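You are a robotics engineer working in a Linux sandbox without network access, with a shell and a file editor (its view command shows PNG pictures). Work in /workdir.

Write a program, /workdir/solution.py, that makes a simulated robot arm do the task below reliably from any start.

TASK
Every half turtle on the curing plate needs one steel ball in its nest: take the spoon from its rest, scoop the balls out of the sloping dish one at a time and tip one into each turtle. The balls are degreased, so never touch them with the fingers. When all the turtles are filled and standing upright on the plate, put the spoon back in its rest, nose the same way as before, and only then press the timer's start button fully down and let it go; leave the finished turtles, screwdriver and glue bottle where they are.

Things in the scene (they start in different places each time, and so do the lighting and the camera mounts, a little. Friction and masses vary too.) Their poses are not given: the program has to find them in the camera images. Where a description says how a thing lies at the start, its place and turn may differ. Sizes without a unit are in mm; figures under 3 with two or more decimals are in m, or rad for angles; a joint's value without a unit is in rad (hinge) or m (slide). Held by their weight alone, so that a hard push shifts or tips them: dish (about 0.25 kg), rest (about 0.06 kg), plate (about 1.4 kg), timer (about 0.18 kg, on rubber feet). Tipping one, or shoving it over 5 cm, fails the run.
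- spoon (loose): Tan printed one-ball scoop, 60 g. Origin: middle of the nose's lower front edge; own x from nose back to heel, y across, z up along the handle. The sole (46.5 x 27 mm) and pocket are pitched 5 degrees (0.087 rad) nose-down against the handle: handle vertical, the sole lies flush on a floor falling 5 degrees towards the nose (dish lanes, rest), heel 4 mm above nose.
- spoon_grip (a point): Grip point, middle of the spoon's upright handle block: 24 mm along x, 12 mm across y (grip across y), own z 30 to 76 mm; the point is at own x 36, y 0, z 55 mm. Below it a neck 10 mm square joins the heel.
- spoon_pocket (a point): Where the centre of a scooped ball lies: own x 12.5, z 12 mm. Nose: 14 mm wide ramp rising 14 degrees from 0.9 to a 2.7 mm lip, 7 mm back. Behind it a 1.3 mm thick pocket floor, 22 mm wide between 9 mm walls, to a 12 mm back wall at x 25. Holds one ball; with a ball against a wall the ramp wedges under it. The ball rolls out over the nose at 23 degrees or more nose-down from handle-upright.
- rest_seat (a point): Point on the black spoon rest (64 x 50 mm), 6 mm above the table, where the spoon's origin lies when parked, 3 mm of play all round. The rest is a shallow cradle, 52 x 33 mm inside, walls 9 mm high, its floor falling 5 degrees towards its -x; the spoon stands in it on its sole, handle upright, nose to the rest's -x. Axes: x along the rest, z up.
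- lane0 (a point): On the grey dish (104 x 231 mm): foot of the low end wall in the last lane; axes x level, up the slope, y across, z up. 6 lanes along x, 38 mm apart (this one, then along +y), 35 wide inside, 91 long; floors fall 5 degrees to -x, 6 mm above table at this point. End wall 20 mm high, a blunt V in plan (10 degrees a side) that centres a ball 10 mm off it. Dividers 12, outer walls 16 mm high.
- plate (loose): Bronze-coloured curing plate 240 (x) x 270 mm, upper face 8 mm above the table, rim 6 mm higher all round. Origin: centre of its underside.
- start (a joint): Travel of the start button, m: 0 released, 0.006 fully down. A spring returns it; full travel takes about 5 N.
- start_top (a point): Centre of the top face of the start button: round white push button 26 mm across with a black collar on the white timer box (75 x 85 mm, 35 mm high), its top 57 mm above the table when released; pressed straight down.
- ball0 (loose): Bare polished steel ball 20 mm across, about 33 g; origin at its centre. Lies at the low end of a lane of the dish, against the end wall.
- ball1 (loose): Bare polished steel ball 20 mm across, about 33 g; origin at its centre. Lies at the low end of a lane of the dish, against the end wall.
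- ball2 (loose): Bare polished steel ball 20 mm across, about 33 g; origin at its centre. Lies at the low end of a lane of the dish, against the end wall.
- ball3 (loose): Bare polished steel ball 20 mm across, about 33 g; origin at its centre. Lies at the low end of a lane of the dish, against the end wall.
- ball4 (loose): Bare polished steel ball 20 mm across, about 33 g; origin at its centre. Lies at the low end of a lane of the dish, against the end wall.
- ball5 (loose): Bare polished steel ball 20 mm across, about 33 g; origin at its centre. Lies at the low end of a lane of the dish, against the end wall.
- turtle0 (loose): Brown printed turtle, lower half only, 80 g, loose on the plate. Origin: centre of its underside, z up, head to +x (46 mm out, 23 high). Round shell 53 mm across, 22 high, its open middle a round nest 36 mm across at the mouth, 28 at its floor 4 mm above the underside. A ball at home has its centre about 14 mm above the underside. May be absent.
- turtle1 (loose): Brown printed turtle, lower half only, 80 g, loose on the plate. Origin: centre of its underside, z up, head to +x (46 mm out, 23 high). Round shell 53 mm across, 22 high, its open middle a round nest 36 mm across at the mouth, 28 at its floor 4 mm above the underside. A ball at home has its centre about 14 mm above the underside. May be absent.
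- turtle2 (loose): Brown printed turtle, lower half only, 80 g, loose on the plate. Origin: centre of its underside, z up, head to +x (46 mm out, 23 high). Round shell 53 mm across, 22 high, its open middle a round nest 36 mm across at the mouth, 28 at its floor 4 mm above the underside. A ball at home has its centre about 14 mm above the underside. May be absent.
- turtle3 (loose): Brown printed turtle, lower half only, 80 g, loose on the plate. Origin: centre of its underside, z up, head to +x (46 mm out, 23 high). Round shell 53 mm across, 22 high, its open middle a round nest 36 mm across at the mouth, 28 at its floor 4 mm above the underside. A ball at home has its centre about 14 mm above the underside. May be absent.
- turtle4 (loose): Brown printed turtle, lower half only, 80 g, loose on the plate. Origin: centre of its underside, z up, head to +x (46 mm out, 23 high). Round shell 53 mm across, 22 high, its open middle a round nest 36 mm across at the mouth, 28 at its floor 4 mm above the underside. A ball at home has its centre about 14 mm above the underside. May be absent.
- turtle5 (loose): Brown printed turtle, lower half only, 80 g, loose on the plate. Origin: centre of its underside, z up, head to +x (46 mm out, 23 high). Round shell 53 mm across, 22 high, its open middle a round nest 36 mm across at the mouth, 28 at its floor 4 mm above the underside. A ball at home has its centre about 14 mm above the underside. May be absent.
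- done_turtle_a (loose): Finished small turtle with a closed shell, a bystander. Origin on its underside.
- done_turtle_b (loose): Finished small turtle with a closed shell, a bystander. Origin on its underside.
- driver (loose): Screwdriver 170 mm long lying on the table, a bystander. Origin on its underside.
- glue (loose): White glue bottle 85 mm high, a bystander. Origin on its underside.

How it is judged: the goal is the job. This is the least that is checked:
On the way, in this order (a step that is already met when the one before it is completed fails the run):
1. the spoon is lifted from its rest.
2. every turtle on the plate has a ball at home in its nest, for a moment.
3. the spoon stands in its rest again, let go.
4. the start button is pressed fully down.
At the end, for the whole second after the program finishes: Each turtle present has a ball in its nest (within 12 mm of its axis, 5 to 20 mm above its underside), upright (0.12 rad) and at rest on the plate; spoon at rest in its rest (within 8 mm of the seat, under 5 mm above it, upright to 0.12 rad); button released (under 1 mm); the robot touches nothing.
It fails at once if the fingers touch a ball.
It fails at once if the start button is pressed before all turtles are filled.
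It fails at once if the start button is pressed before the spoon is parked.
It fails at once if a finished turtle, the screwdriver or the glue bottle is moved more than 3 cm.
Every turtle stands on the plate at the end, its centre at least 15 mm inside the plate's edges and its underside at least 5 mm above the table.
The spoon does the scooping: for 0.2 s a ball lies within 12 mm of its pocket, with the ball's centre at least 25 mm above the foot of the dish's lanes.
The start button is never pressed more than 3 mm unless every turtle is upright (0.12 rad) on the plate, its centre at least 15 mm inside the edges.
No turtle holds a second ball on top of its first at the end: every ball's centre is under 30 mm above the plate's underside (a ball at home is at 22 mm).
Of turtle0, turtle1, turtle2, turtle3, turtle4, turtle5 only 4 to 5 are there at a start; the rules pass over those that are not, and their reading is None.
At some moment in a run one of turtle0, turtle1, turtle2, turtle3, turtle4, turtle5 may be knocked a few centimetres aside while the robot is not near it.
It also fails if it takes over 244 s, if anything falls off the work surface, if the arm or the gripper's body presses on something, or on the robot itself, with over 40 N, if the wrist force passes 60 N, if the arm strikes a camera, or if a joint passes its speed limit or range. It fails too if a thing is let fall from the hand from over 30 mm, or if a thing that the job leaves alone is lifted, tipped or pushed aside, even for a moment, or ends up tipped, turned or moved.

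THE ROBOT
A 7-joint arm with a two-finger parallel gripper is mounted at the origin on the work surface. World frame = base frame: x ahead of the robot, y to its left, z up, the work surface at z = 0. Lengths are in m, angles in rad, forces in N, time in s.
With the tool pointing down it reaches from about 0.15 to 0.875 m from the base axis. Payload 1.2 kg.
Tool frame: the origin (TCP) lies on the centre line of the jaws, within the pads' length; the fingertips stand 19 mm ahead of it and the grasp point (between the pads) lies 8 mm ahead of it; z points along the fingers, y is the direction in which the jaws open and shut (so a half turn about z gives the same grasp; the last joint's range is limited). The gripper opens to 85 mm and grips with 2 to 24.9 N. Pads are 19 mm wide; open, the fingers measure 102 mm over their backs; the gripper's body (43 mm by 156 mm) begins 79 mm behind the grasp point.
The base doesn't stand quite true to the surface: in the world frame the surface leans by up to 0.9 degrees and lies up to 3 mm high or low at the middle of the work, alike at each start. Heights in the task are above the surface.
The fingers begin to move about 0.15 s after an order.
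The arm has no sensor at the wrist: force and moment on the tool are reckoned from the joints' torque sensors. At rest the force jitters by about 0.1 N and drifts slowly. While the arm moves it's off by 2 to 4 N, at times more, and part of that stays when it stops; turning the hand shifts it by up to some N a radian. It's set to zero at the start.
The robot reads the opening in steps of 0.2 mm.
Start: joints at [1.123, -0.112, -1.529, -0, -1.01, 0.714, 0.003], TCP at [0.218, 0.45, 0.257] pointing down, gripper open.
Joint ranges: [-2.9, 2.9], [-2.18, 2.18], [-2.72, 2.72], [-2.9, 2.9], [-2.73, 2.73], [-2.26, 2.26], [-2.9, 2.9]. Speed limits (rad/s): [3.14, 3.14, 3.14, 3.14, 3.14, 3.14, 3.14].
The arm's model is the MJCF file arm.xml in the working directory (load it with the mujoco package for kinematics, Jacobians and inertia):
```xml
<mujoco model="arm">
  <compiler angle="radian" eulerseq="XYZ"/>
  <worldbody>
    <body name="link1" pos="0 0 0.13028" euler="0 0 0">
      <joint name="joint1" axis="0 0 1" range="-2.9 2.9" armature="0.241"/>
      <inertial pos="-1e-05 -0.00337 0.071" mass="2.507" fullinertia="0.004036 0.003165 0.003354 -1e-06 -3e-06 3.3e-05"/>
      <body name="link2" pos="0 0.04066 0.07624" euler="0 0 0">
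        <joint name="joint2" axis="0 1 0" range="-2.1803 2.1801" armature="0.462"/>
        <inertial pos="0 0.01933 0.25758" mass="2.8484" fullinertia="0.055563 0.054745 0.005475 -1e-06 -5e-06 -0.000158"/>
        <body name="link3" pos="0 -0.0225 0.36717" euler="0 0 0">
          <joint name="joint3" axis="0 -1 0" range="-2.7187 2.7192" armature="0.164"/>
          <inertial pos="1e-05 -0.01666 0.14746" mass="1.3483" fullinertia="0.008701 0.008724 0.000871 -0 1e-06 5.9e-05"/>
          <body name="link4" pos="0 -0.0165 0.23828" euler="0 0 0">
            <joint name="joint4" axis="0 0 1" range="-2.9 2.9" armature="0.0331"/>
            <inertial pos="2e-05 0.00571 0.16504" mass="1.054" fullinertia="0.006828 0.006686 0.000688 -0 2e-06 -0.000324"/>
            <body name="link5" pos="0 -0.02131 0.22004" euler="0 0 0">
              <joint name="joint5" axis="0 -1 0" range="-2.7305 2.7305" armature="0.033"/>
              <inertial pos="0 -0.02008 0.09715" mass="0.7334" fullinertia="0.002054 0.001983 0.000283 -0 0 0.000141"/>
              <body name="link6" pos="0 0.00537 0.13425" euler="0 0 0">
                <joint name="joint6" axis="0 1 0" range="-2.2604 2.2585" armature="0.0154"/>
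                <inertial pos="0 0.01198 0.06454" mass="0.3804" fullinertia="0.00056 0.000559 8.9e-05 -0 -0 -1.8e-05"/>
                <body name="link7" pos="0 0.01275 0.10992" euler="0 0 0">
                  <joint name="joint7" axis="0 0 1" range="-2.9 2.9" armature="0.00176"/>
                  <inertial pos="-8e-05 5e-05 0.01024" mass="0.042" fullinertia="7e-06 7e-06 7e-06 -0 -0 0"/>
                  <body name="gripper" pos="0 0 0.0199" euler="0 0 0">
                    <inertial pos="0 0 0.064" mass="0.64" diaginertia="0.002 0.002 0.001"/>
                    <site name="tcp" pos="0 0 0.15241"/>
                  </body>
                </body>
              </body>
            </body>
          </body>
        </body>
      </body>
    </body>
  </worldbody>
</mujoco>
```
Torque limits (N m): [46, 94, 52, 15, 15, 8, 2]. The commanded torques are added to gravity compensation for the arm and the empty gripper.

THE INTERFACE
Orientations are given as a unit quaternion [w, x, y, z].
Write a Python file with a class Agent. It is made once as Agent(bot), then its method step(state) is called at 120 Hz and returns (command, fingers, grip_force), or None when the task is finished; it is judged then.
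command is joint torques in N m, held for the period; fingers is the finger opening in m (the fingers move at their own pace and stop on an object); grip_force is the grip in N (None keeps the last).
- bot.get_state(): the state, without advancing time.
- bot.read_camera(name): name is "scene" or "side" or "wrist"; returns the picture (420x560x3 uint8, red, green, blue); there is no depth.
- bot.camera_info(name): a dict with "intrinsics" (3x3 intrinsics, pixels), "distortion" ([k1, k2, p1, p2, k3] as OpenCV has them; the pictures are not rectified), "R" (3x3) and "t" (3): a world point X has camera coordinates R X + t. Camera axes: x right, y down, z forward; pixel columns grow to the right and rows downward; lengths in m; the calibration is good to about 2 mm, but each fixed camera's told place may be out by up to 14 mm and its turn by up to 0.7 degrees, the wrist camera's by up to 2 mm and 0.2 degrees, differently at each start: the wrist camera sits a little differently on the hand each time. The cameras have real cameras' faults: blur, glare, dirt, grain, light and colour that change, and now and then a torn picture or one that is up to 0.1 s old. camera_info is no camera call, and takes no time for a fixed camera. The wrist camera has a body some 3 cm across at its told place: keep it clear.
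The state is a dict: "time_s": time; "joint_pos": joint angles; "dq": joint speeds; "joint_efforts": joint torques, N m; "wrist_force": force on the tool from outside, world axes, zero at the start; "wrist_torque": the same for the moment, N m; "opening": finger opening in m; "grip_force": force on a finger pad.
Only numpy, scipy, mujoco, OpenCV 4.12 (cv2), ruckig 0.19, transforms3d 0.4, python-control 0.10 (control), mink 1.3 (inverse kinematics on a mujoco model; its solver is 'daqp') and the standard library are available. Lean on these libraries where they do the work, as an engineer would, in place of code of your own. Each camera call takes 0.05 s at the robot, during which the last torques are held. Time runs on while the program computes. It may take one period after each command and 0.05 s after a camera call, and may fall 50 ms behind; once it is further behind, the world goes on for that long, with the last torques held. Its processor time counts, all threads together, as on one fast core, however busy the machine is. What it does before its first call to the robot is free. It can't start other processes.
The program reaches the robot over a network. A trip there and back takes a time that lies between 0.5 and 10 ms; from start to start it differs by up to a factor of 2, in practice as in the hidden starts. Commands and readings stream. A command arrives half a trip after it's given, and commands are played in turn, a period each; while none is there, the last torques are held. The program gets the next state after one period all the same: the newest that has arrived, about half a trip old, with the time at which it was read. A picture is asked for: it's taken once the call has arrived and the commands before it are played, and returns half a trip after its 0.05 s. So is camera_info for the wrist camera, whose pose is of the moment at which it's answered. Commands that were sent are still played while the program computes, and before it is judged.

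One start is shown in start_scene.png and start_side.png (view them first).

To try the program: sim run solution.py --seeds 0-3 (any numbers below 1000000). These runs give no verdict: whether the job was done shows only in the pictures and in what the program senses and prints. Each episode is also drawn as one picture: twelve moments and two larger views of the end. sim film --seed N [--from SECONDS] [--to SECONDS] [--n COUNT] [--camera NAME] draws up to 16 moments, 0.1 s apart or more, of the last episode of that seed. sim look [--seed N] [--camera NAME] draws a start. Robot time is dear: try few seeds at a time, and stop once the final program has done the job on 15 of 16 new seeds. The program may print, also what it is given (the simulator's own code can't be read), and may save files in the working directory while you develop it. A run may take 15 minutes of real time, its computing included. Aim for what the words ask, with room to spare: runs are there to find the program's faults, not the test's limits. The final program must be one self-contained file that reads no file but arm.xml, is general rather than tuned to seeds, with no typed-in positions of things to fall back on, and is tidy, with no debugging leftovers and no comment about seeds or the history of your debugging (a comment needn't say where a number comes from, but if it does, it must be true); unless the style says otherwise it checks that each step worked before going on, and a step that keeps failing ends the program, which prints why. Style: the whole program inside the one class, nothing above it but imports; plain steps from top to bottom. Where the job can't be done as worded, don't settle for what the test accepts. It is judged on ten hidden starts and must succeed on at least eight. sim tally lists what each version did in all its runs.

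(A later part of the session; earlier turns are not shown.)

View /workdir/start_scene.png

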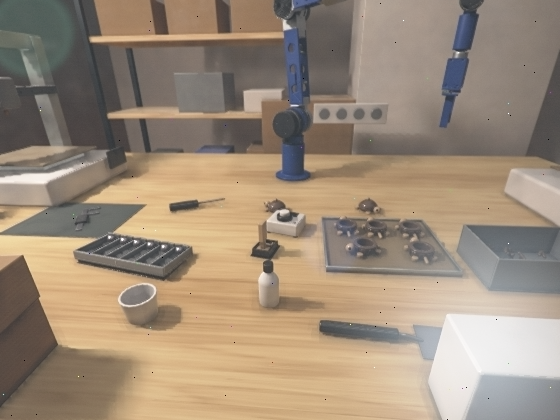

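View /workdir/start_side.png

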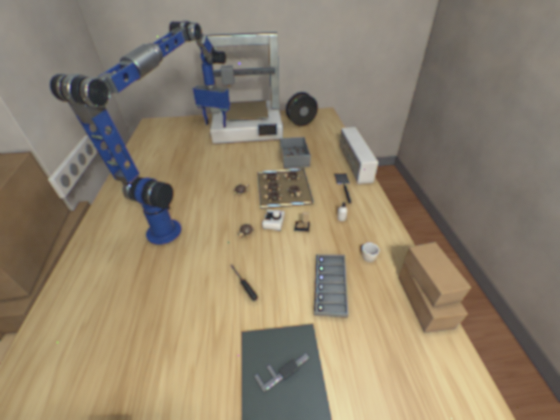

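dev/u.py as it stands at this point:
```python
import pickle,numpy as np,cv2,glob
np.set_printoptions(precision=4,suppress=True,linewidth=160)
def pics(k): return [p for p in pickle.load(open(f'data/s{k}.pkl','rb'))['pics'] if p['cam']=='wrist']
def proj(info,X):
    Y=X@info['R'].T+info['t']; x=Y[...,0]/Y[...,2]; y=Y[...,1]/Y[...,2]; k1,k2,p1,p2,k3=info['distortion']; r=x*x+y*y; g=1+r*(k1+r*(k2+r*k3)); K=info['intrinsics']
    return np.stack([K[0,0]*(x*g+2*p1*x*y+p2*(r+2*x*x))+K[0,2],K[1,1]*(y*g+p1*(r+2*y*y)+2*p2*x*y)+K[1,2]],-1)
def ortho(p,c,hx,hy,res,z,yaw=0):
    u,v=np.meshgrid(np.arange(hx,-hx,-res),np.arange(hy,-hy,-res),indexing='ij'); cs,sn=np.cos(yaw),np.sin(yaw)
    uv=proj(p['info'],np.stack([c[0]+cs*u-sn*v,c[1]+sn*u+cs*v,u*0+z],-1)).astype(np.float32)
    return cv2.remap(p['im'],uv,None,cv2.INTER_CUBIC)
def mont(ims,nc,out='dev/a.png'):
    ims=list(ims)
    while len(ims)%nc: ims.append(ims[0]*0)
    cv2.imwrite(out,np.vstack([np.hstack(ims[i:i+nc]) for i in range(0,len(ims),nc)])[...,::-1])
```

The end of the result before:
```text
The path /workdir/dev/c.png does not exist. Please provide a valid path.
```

```bash
cd /workdir; export PYTHONPATH=dev:$PYTHONPATH; python -c "
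from u import *
mont([ortho(p,(.56,0),.22,.44,.0015,.015) for k in range(1,7) for p in pics(k)[:3]],3)
mont([p['im'] for k in range(1,6) for p in pics(k)[3:]][:12],4,'dev/b.png')
mont([p['im'] for k in range(1,6) for p in pics(k)[3:]][12:],4,'dev/c.png')
"
```

View /workdir/dev/a.png

View /workdir/dev/b.png

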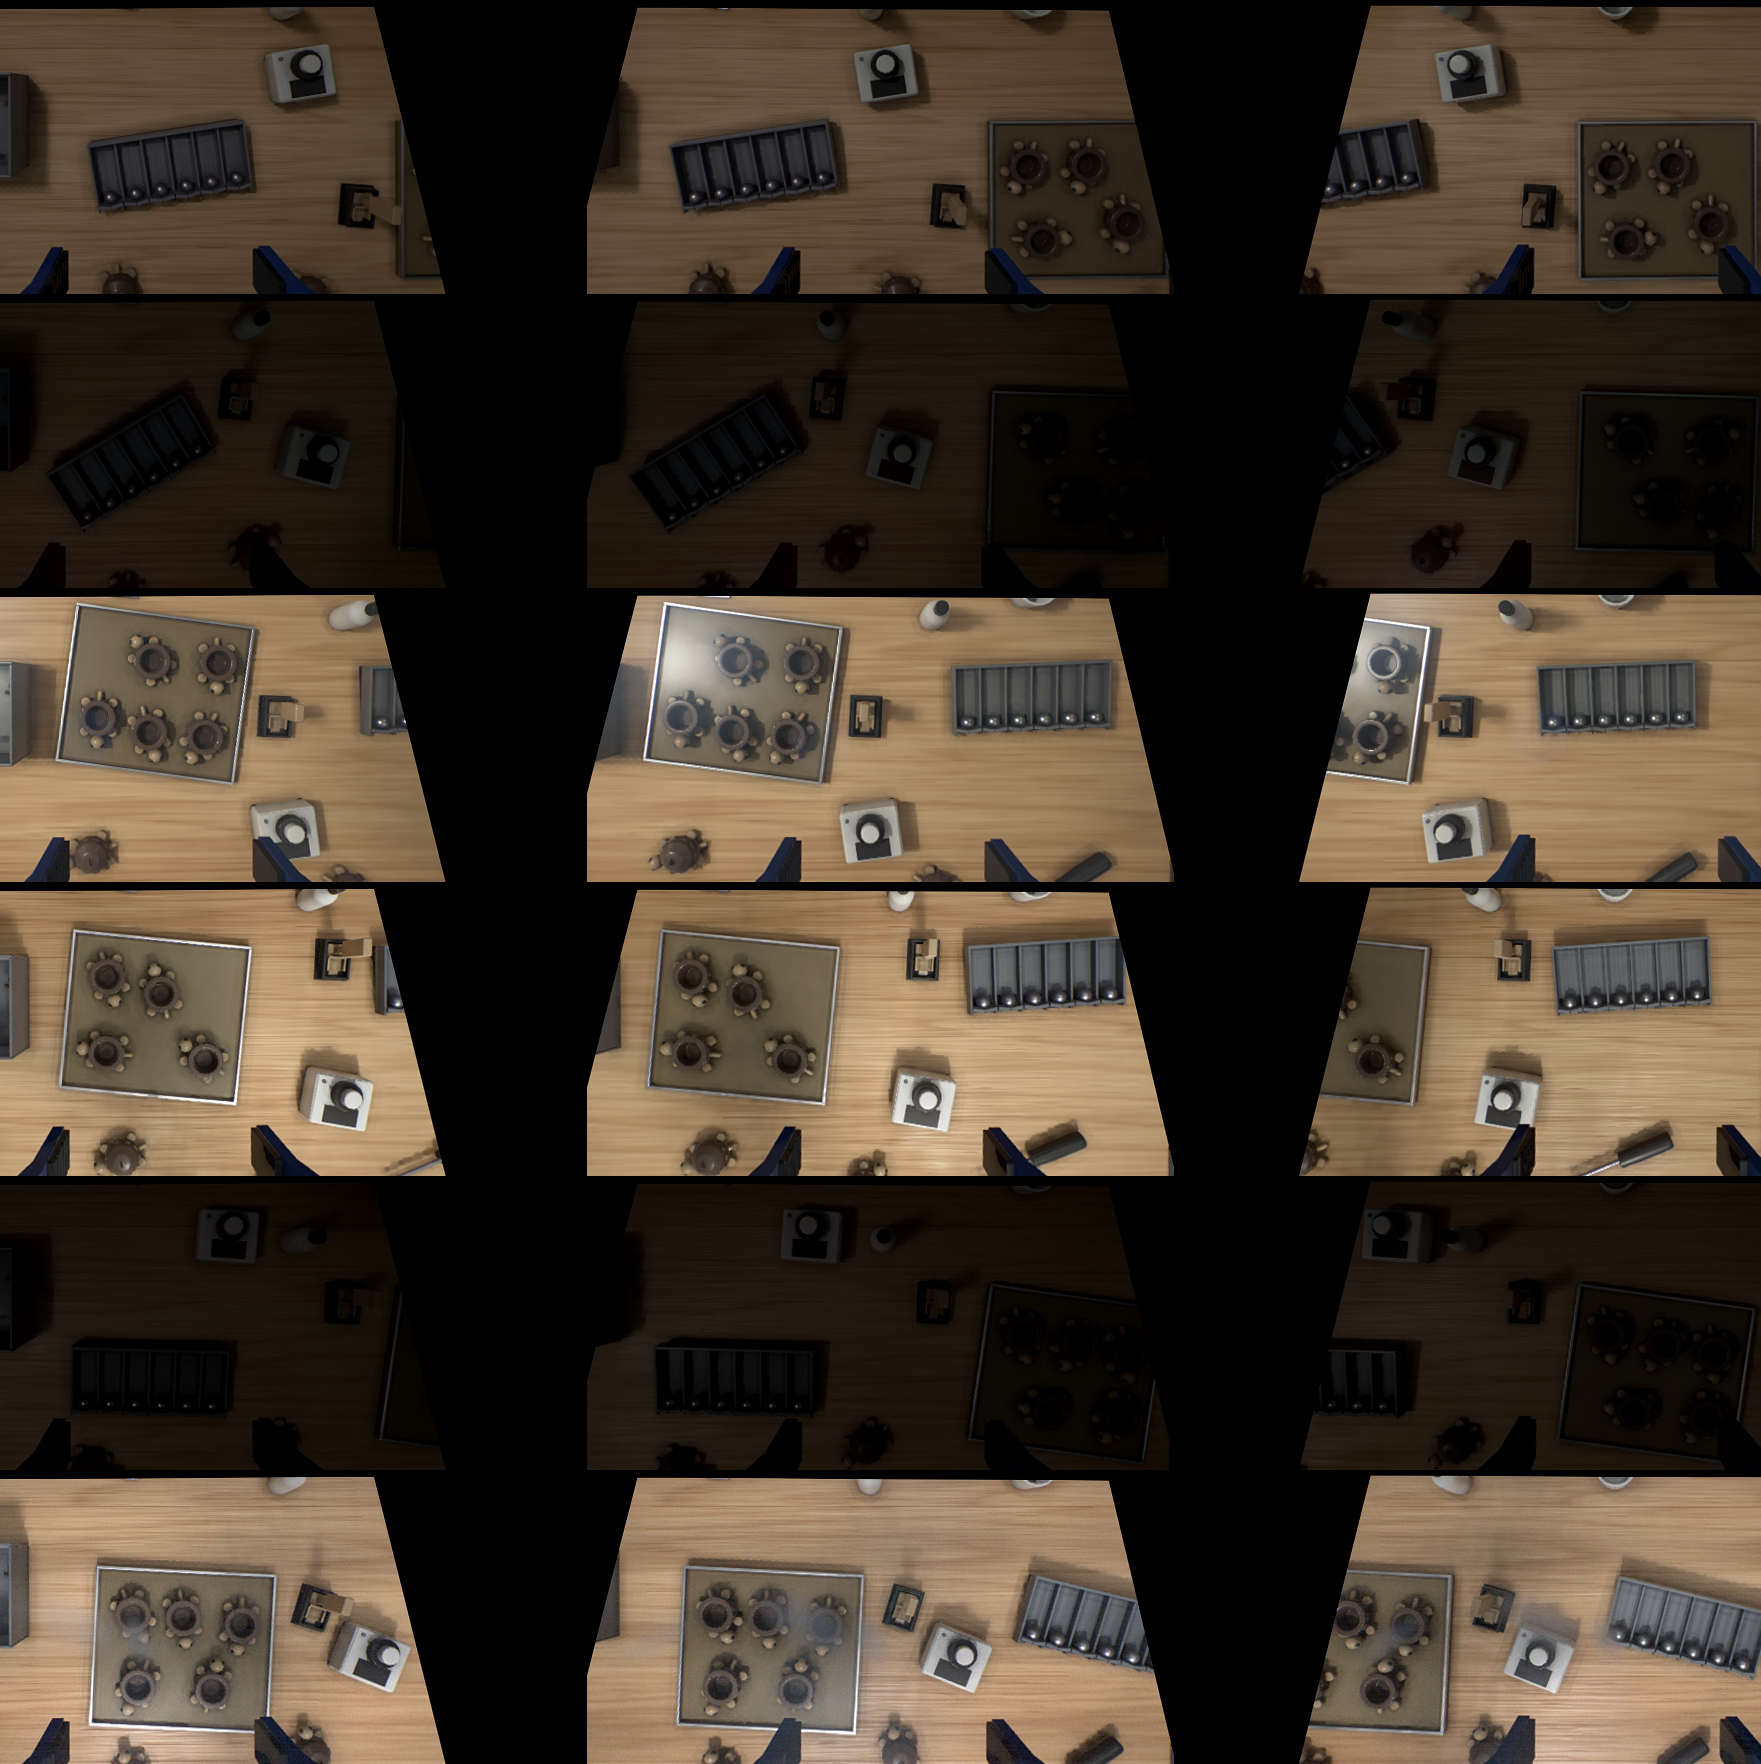

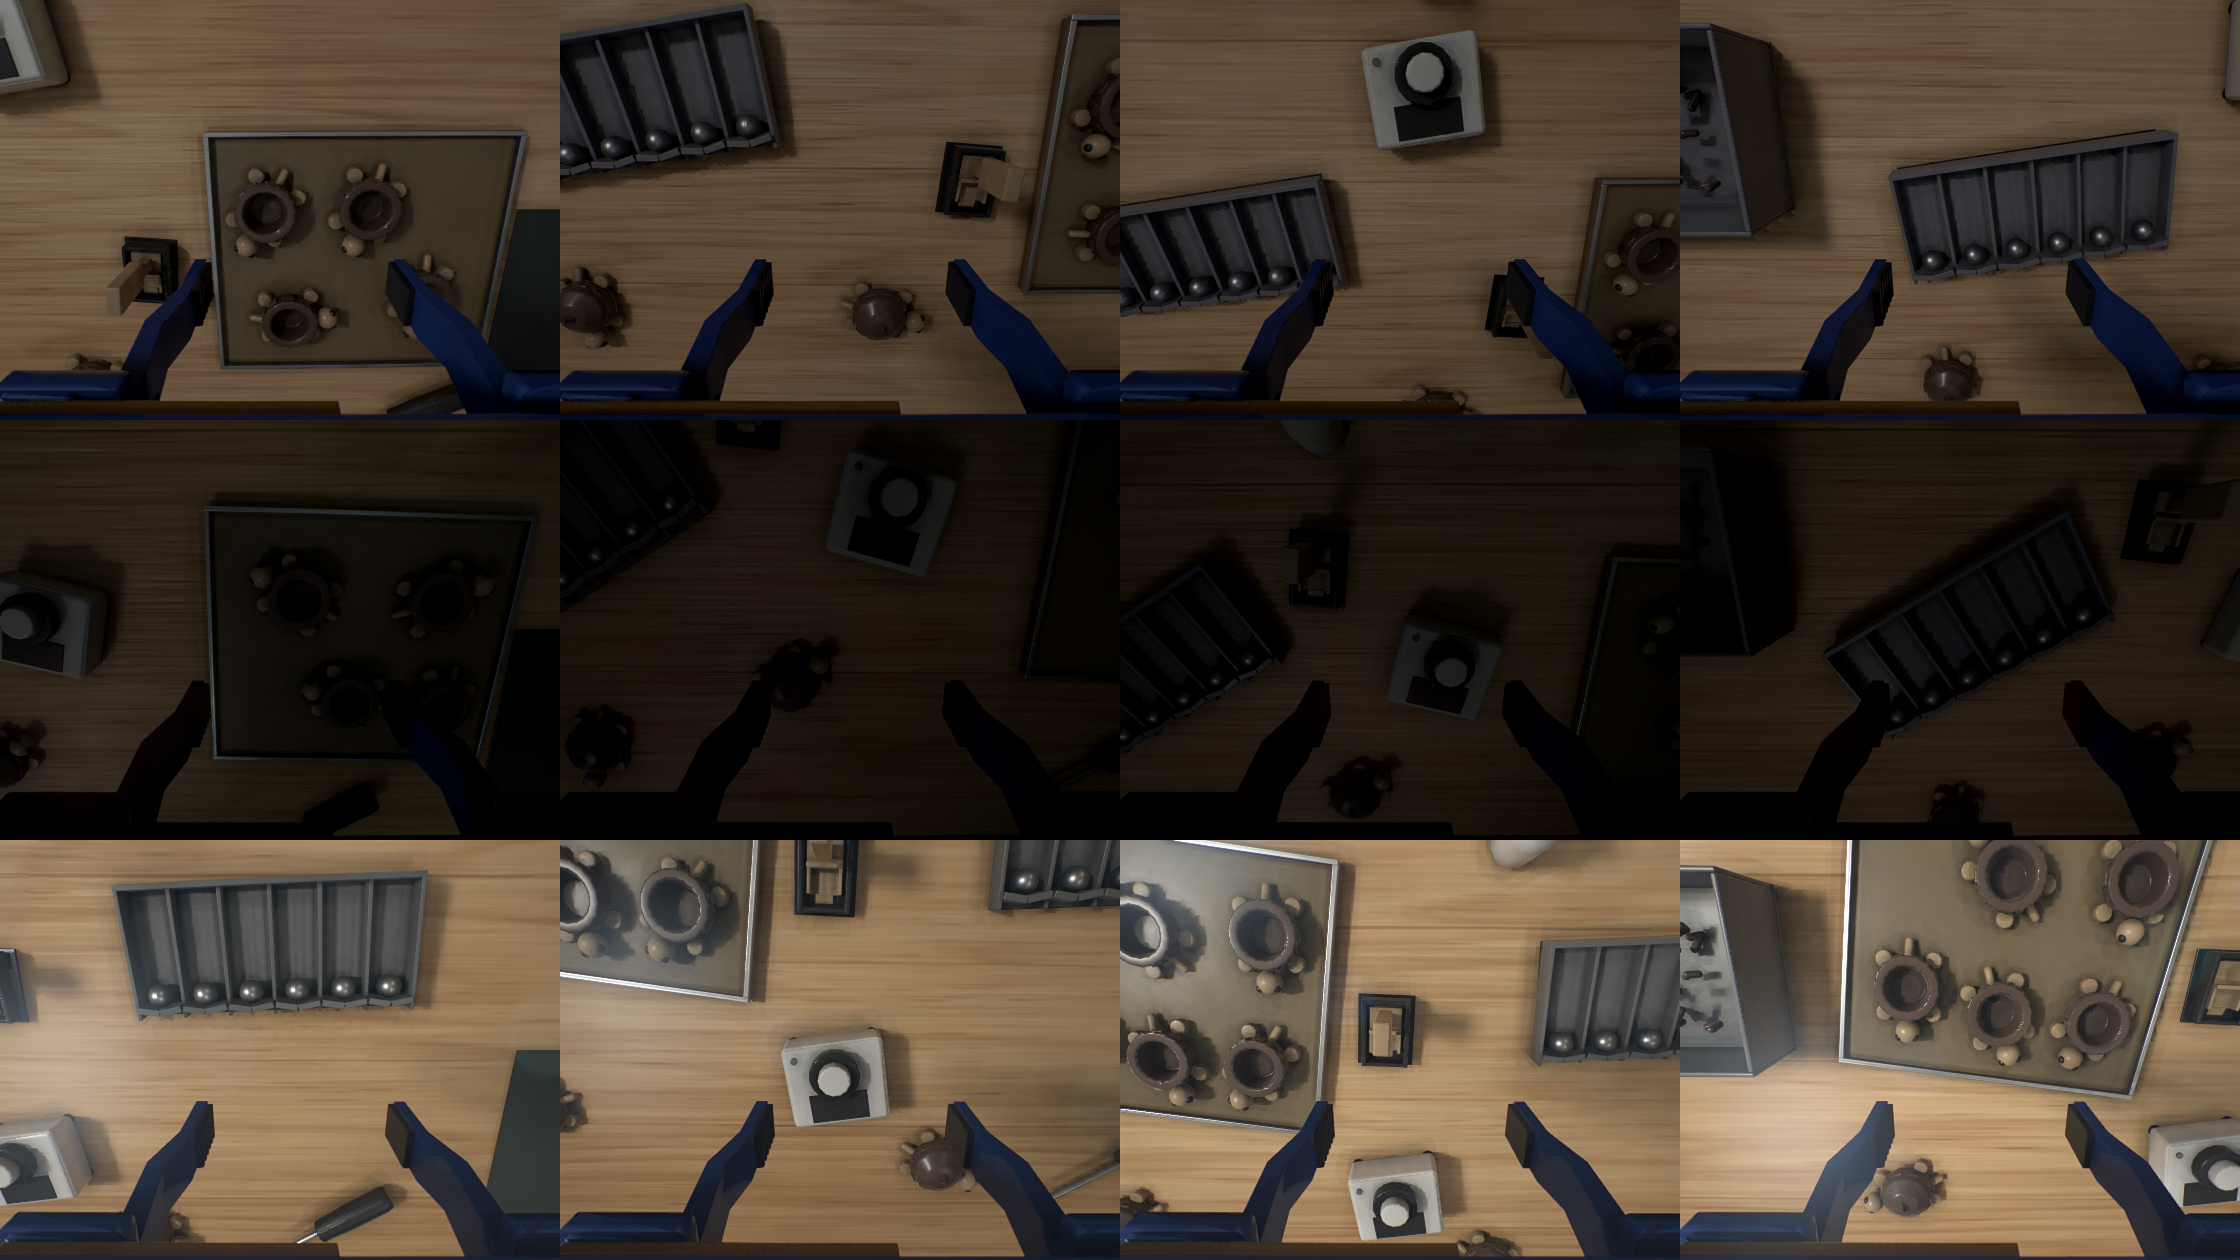

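```bash
cd /workdir; export PYTHONPATH=dev:$PYTHONPATH; python -c "
from u import *
def br(im):
    x=cv2.GaussianBlur(im.astype(np.float32),(0,0),.6); return np.clip(150*((x+.5)/np.median(x.mean(2)))**.7,0,255).astype(np.uint8)
for k in range(1,7): print(k,[np.median(p['im'].reshape(-1,3),0) for p in pics(k)][:3])
mont([br(pics(k)[i]['im']) for k in (2,5) for i in (1,3,5,6,0,2)],3)
print(pics(2)[3]['im'][165:195:2,280:315:2,1])
print(pics(5)[3]['im'][100:104,200:210].reshape(-1,3).T)
"
```

View /workdir/dev/a.png

```text
1 [array([80., 63., 46.]), array([82., 64., 47.]), array([84., 66., 49.])]
2 [array([25., 18., 10.]), array([24., 17.,  9.]), array([25., 19., 10.])]
3 [array([145., 118.,  86.]), array([145., 118.,  86.]), array([146., 117.,  84.])]
4 [array([152., 122.,  91.]), array([150., 121.,  91.]), array([138., 110.,  82.])]
5 [array([22., 15.,  7.]), array([22., 15.,  7.]), array([24., 16.,  8.])]
6 [array([159., 131., 105.]), array([162., 133., 106.]), array([151., 123., 100.])]
[[ 7  1  0  0  0  0  0  0  1  0  2  0  2  1  0 10  0  7]
 [ 2  0  0  0  0  0  0  1  4  2  2  2  2  0  0  0  5  0]
 [ 0  0  0  0  0  0  0  0  0  4  1  0  2  3  0  1  2  0]
 [ 0  0  0  0  0  0  0  0  1  0  2  2  0  3  1  0  2  1]
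 [ 0  0  0  0  0  0  0  0  0  1  0  0  0  2  5  0  1  4]
 [ 0  0  0  0  0  0  0  0  0  0  0  0  0  0  0  1  0  1]
 [ 0  0  0  0  0  0  0  0  0  0  0  0  0  3  2  2  0  0]
 [ 0  0  0  0  0  0  0  0  0  0  0  0  0  1  3  0  1  1]
 [ 0  0  0  0  0  0  0  0  0  0  0  0  0  0  0  0  0  0]
 [ 0  0  0  0  0  0  0  0  0  0  0  0  0  0  0  0  0  0]
 [ 0  0  0  0  0  0  0  0  0  0  0  0  0  0  0  0  0  0]
 [ 0  0  0  0  0  0  0  0  0  0  0  0  0  0  0  0  0  0]
 [ 0  0  0  0  0  0  0  0  0  0  0  0  0  0  0  0  0  0]
 [ 0  0  0  0  0  0  0  0  0  0  0  0  0  0  0  0  0  0]
 [ 0  0  0  0  0  0  0  0  0  0  0  0  0  0  0  0  0  0]]
[[33 34 33 33 35 34 34 35 33 32 32 32 31 32 34 33 33 29 30 29 32 32 31 31 32 31 31 28 27 27 31 29 30 31 30 30 30 26 27 25]
 [25 26 24 25 26 25 25 27 25 24 24 24 23 24 26 25 25 22 22 22 24 24 23 24 24 24 24 21 20 20 22 21 22 23 22 22 22 19 20 18]
 [15 16 15 15 16 16 16 17 16 15 16 16 14 14 17 16 16 13 14 13 16 16 15 15 16 14 15 13 11 11 14 14 14 14 14 13 14 11 11 11]]
```

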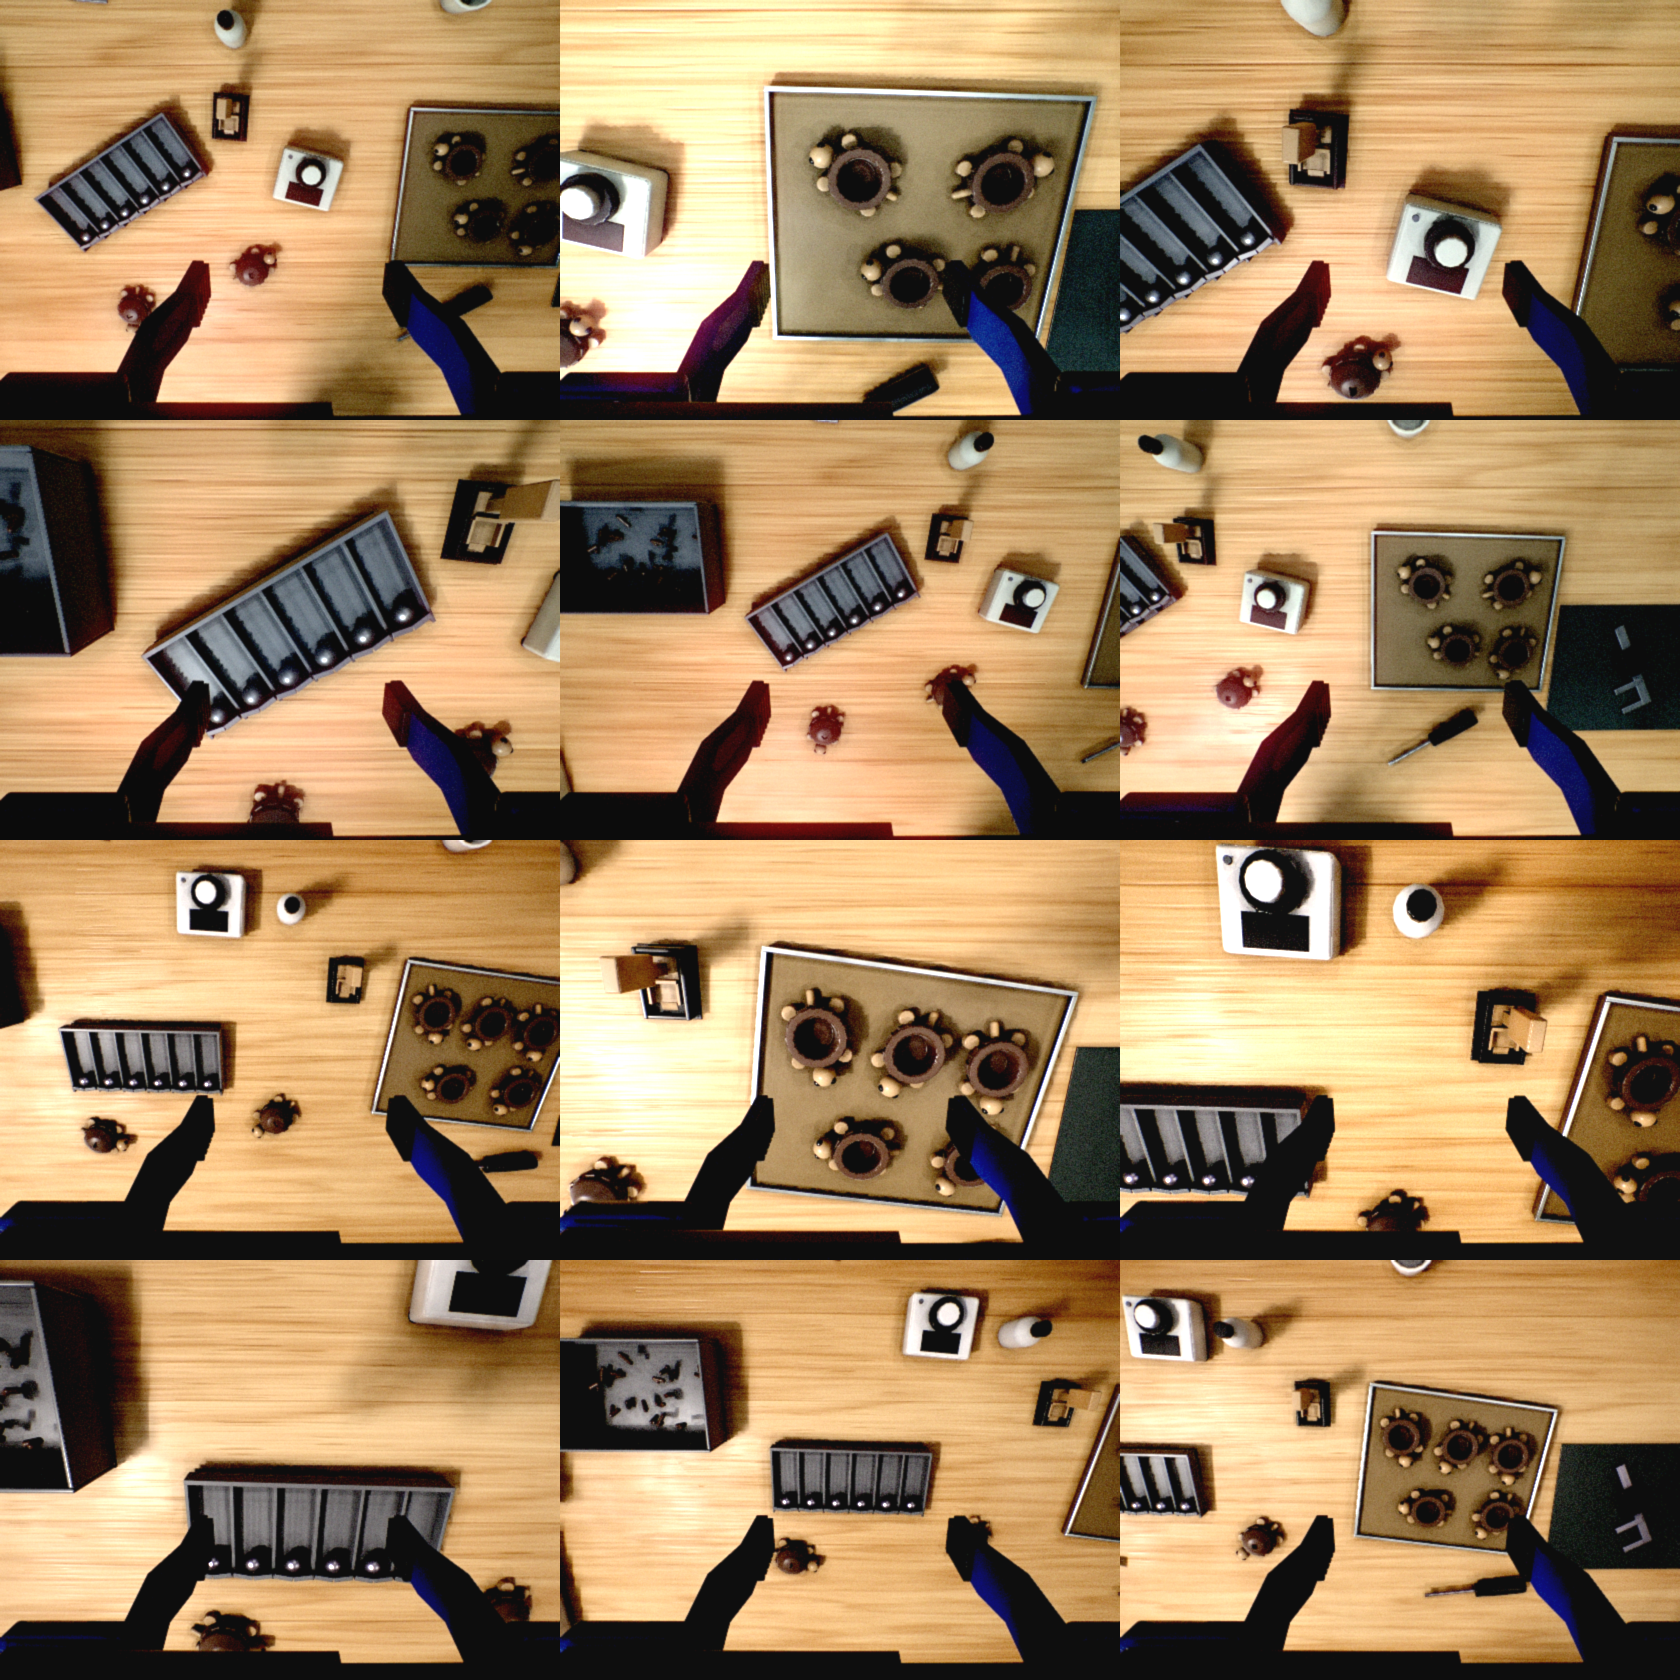

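```bash
cd /workdir; export PYTHONPATH=dev:$PYTHONPATH; python -c "
from u import *
def cr(k,i,x,y,w,h,s): return cv2.resize(pics(k)[i]['im'][y:y+h,x:x+w],None,fx=s,fy=s,interpolation=cv2.INTER_CUBIC)
a=cr(3,3,100,20,340,170,5)
b=np.hstack([cr(3,5,225,140,85,100,5),cr(6,4,295,0,85,100,5),cr(3,4,225,0,85,100,5),cr(6,5,290,155,85,100,5)])
c=np.hstack([cr(3,4,215,180,113,113,5),cr(3,6,170,90,113,113,5),cr(6,6,430,130,114,113,5)])
cv2.imwrite('dev/a.png',np.vstack([a,b,c])[...,::-1])
"
```

View /workdir/dev/a.png

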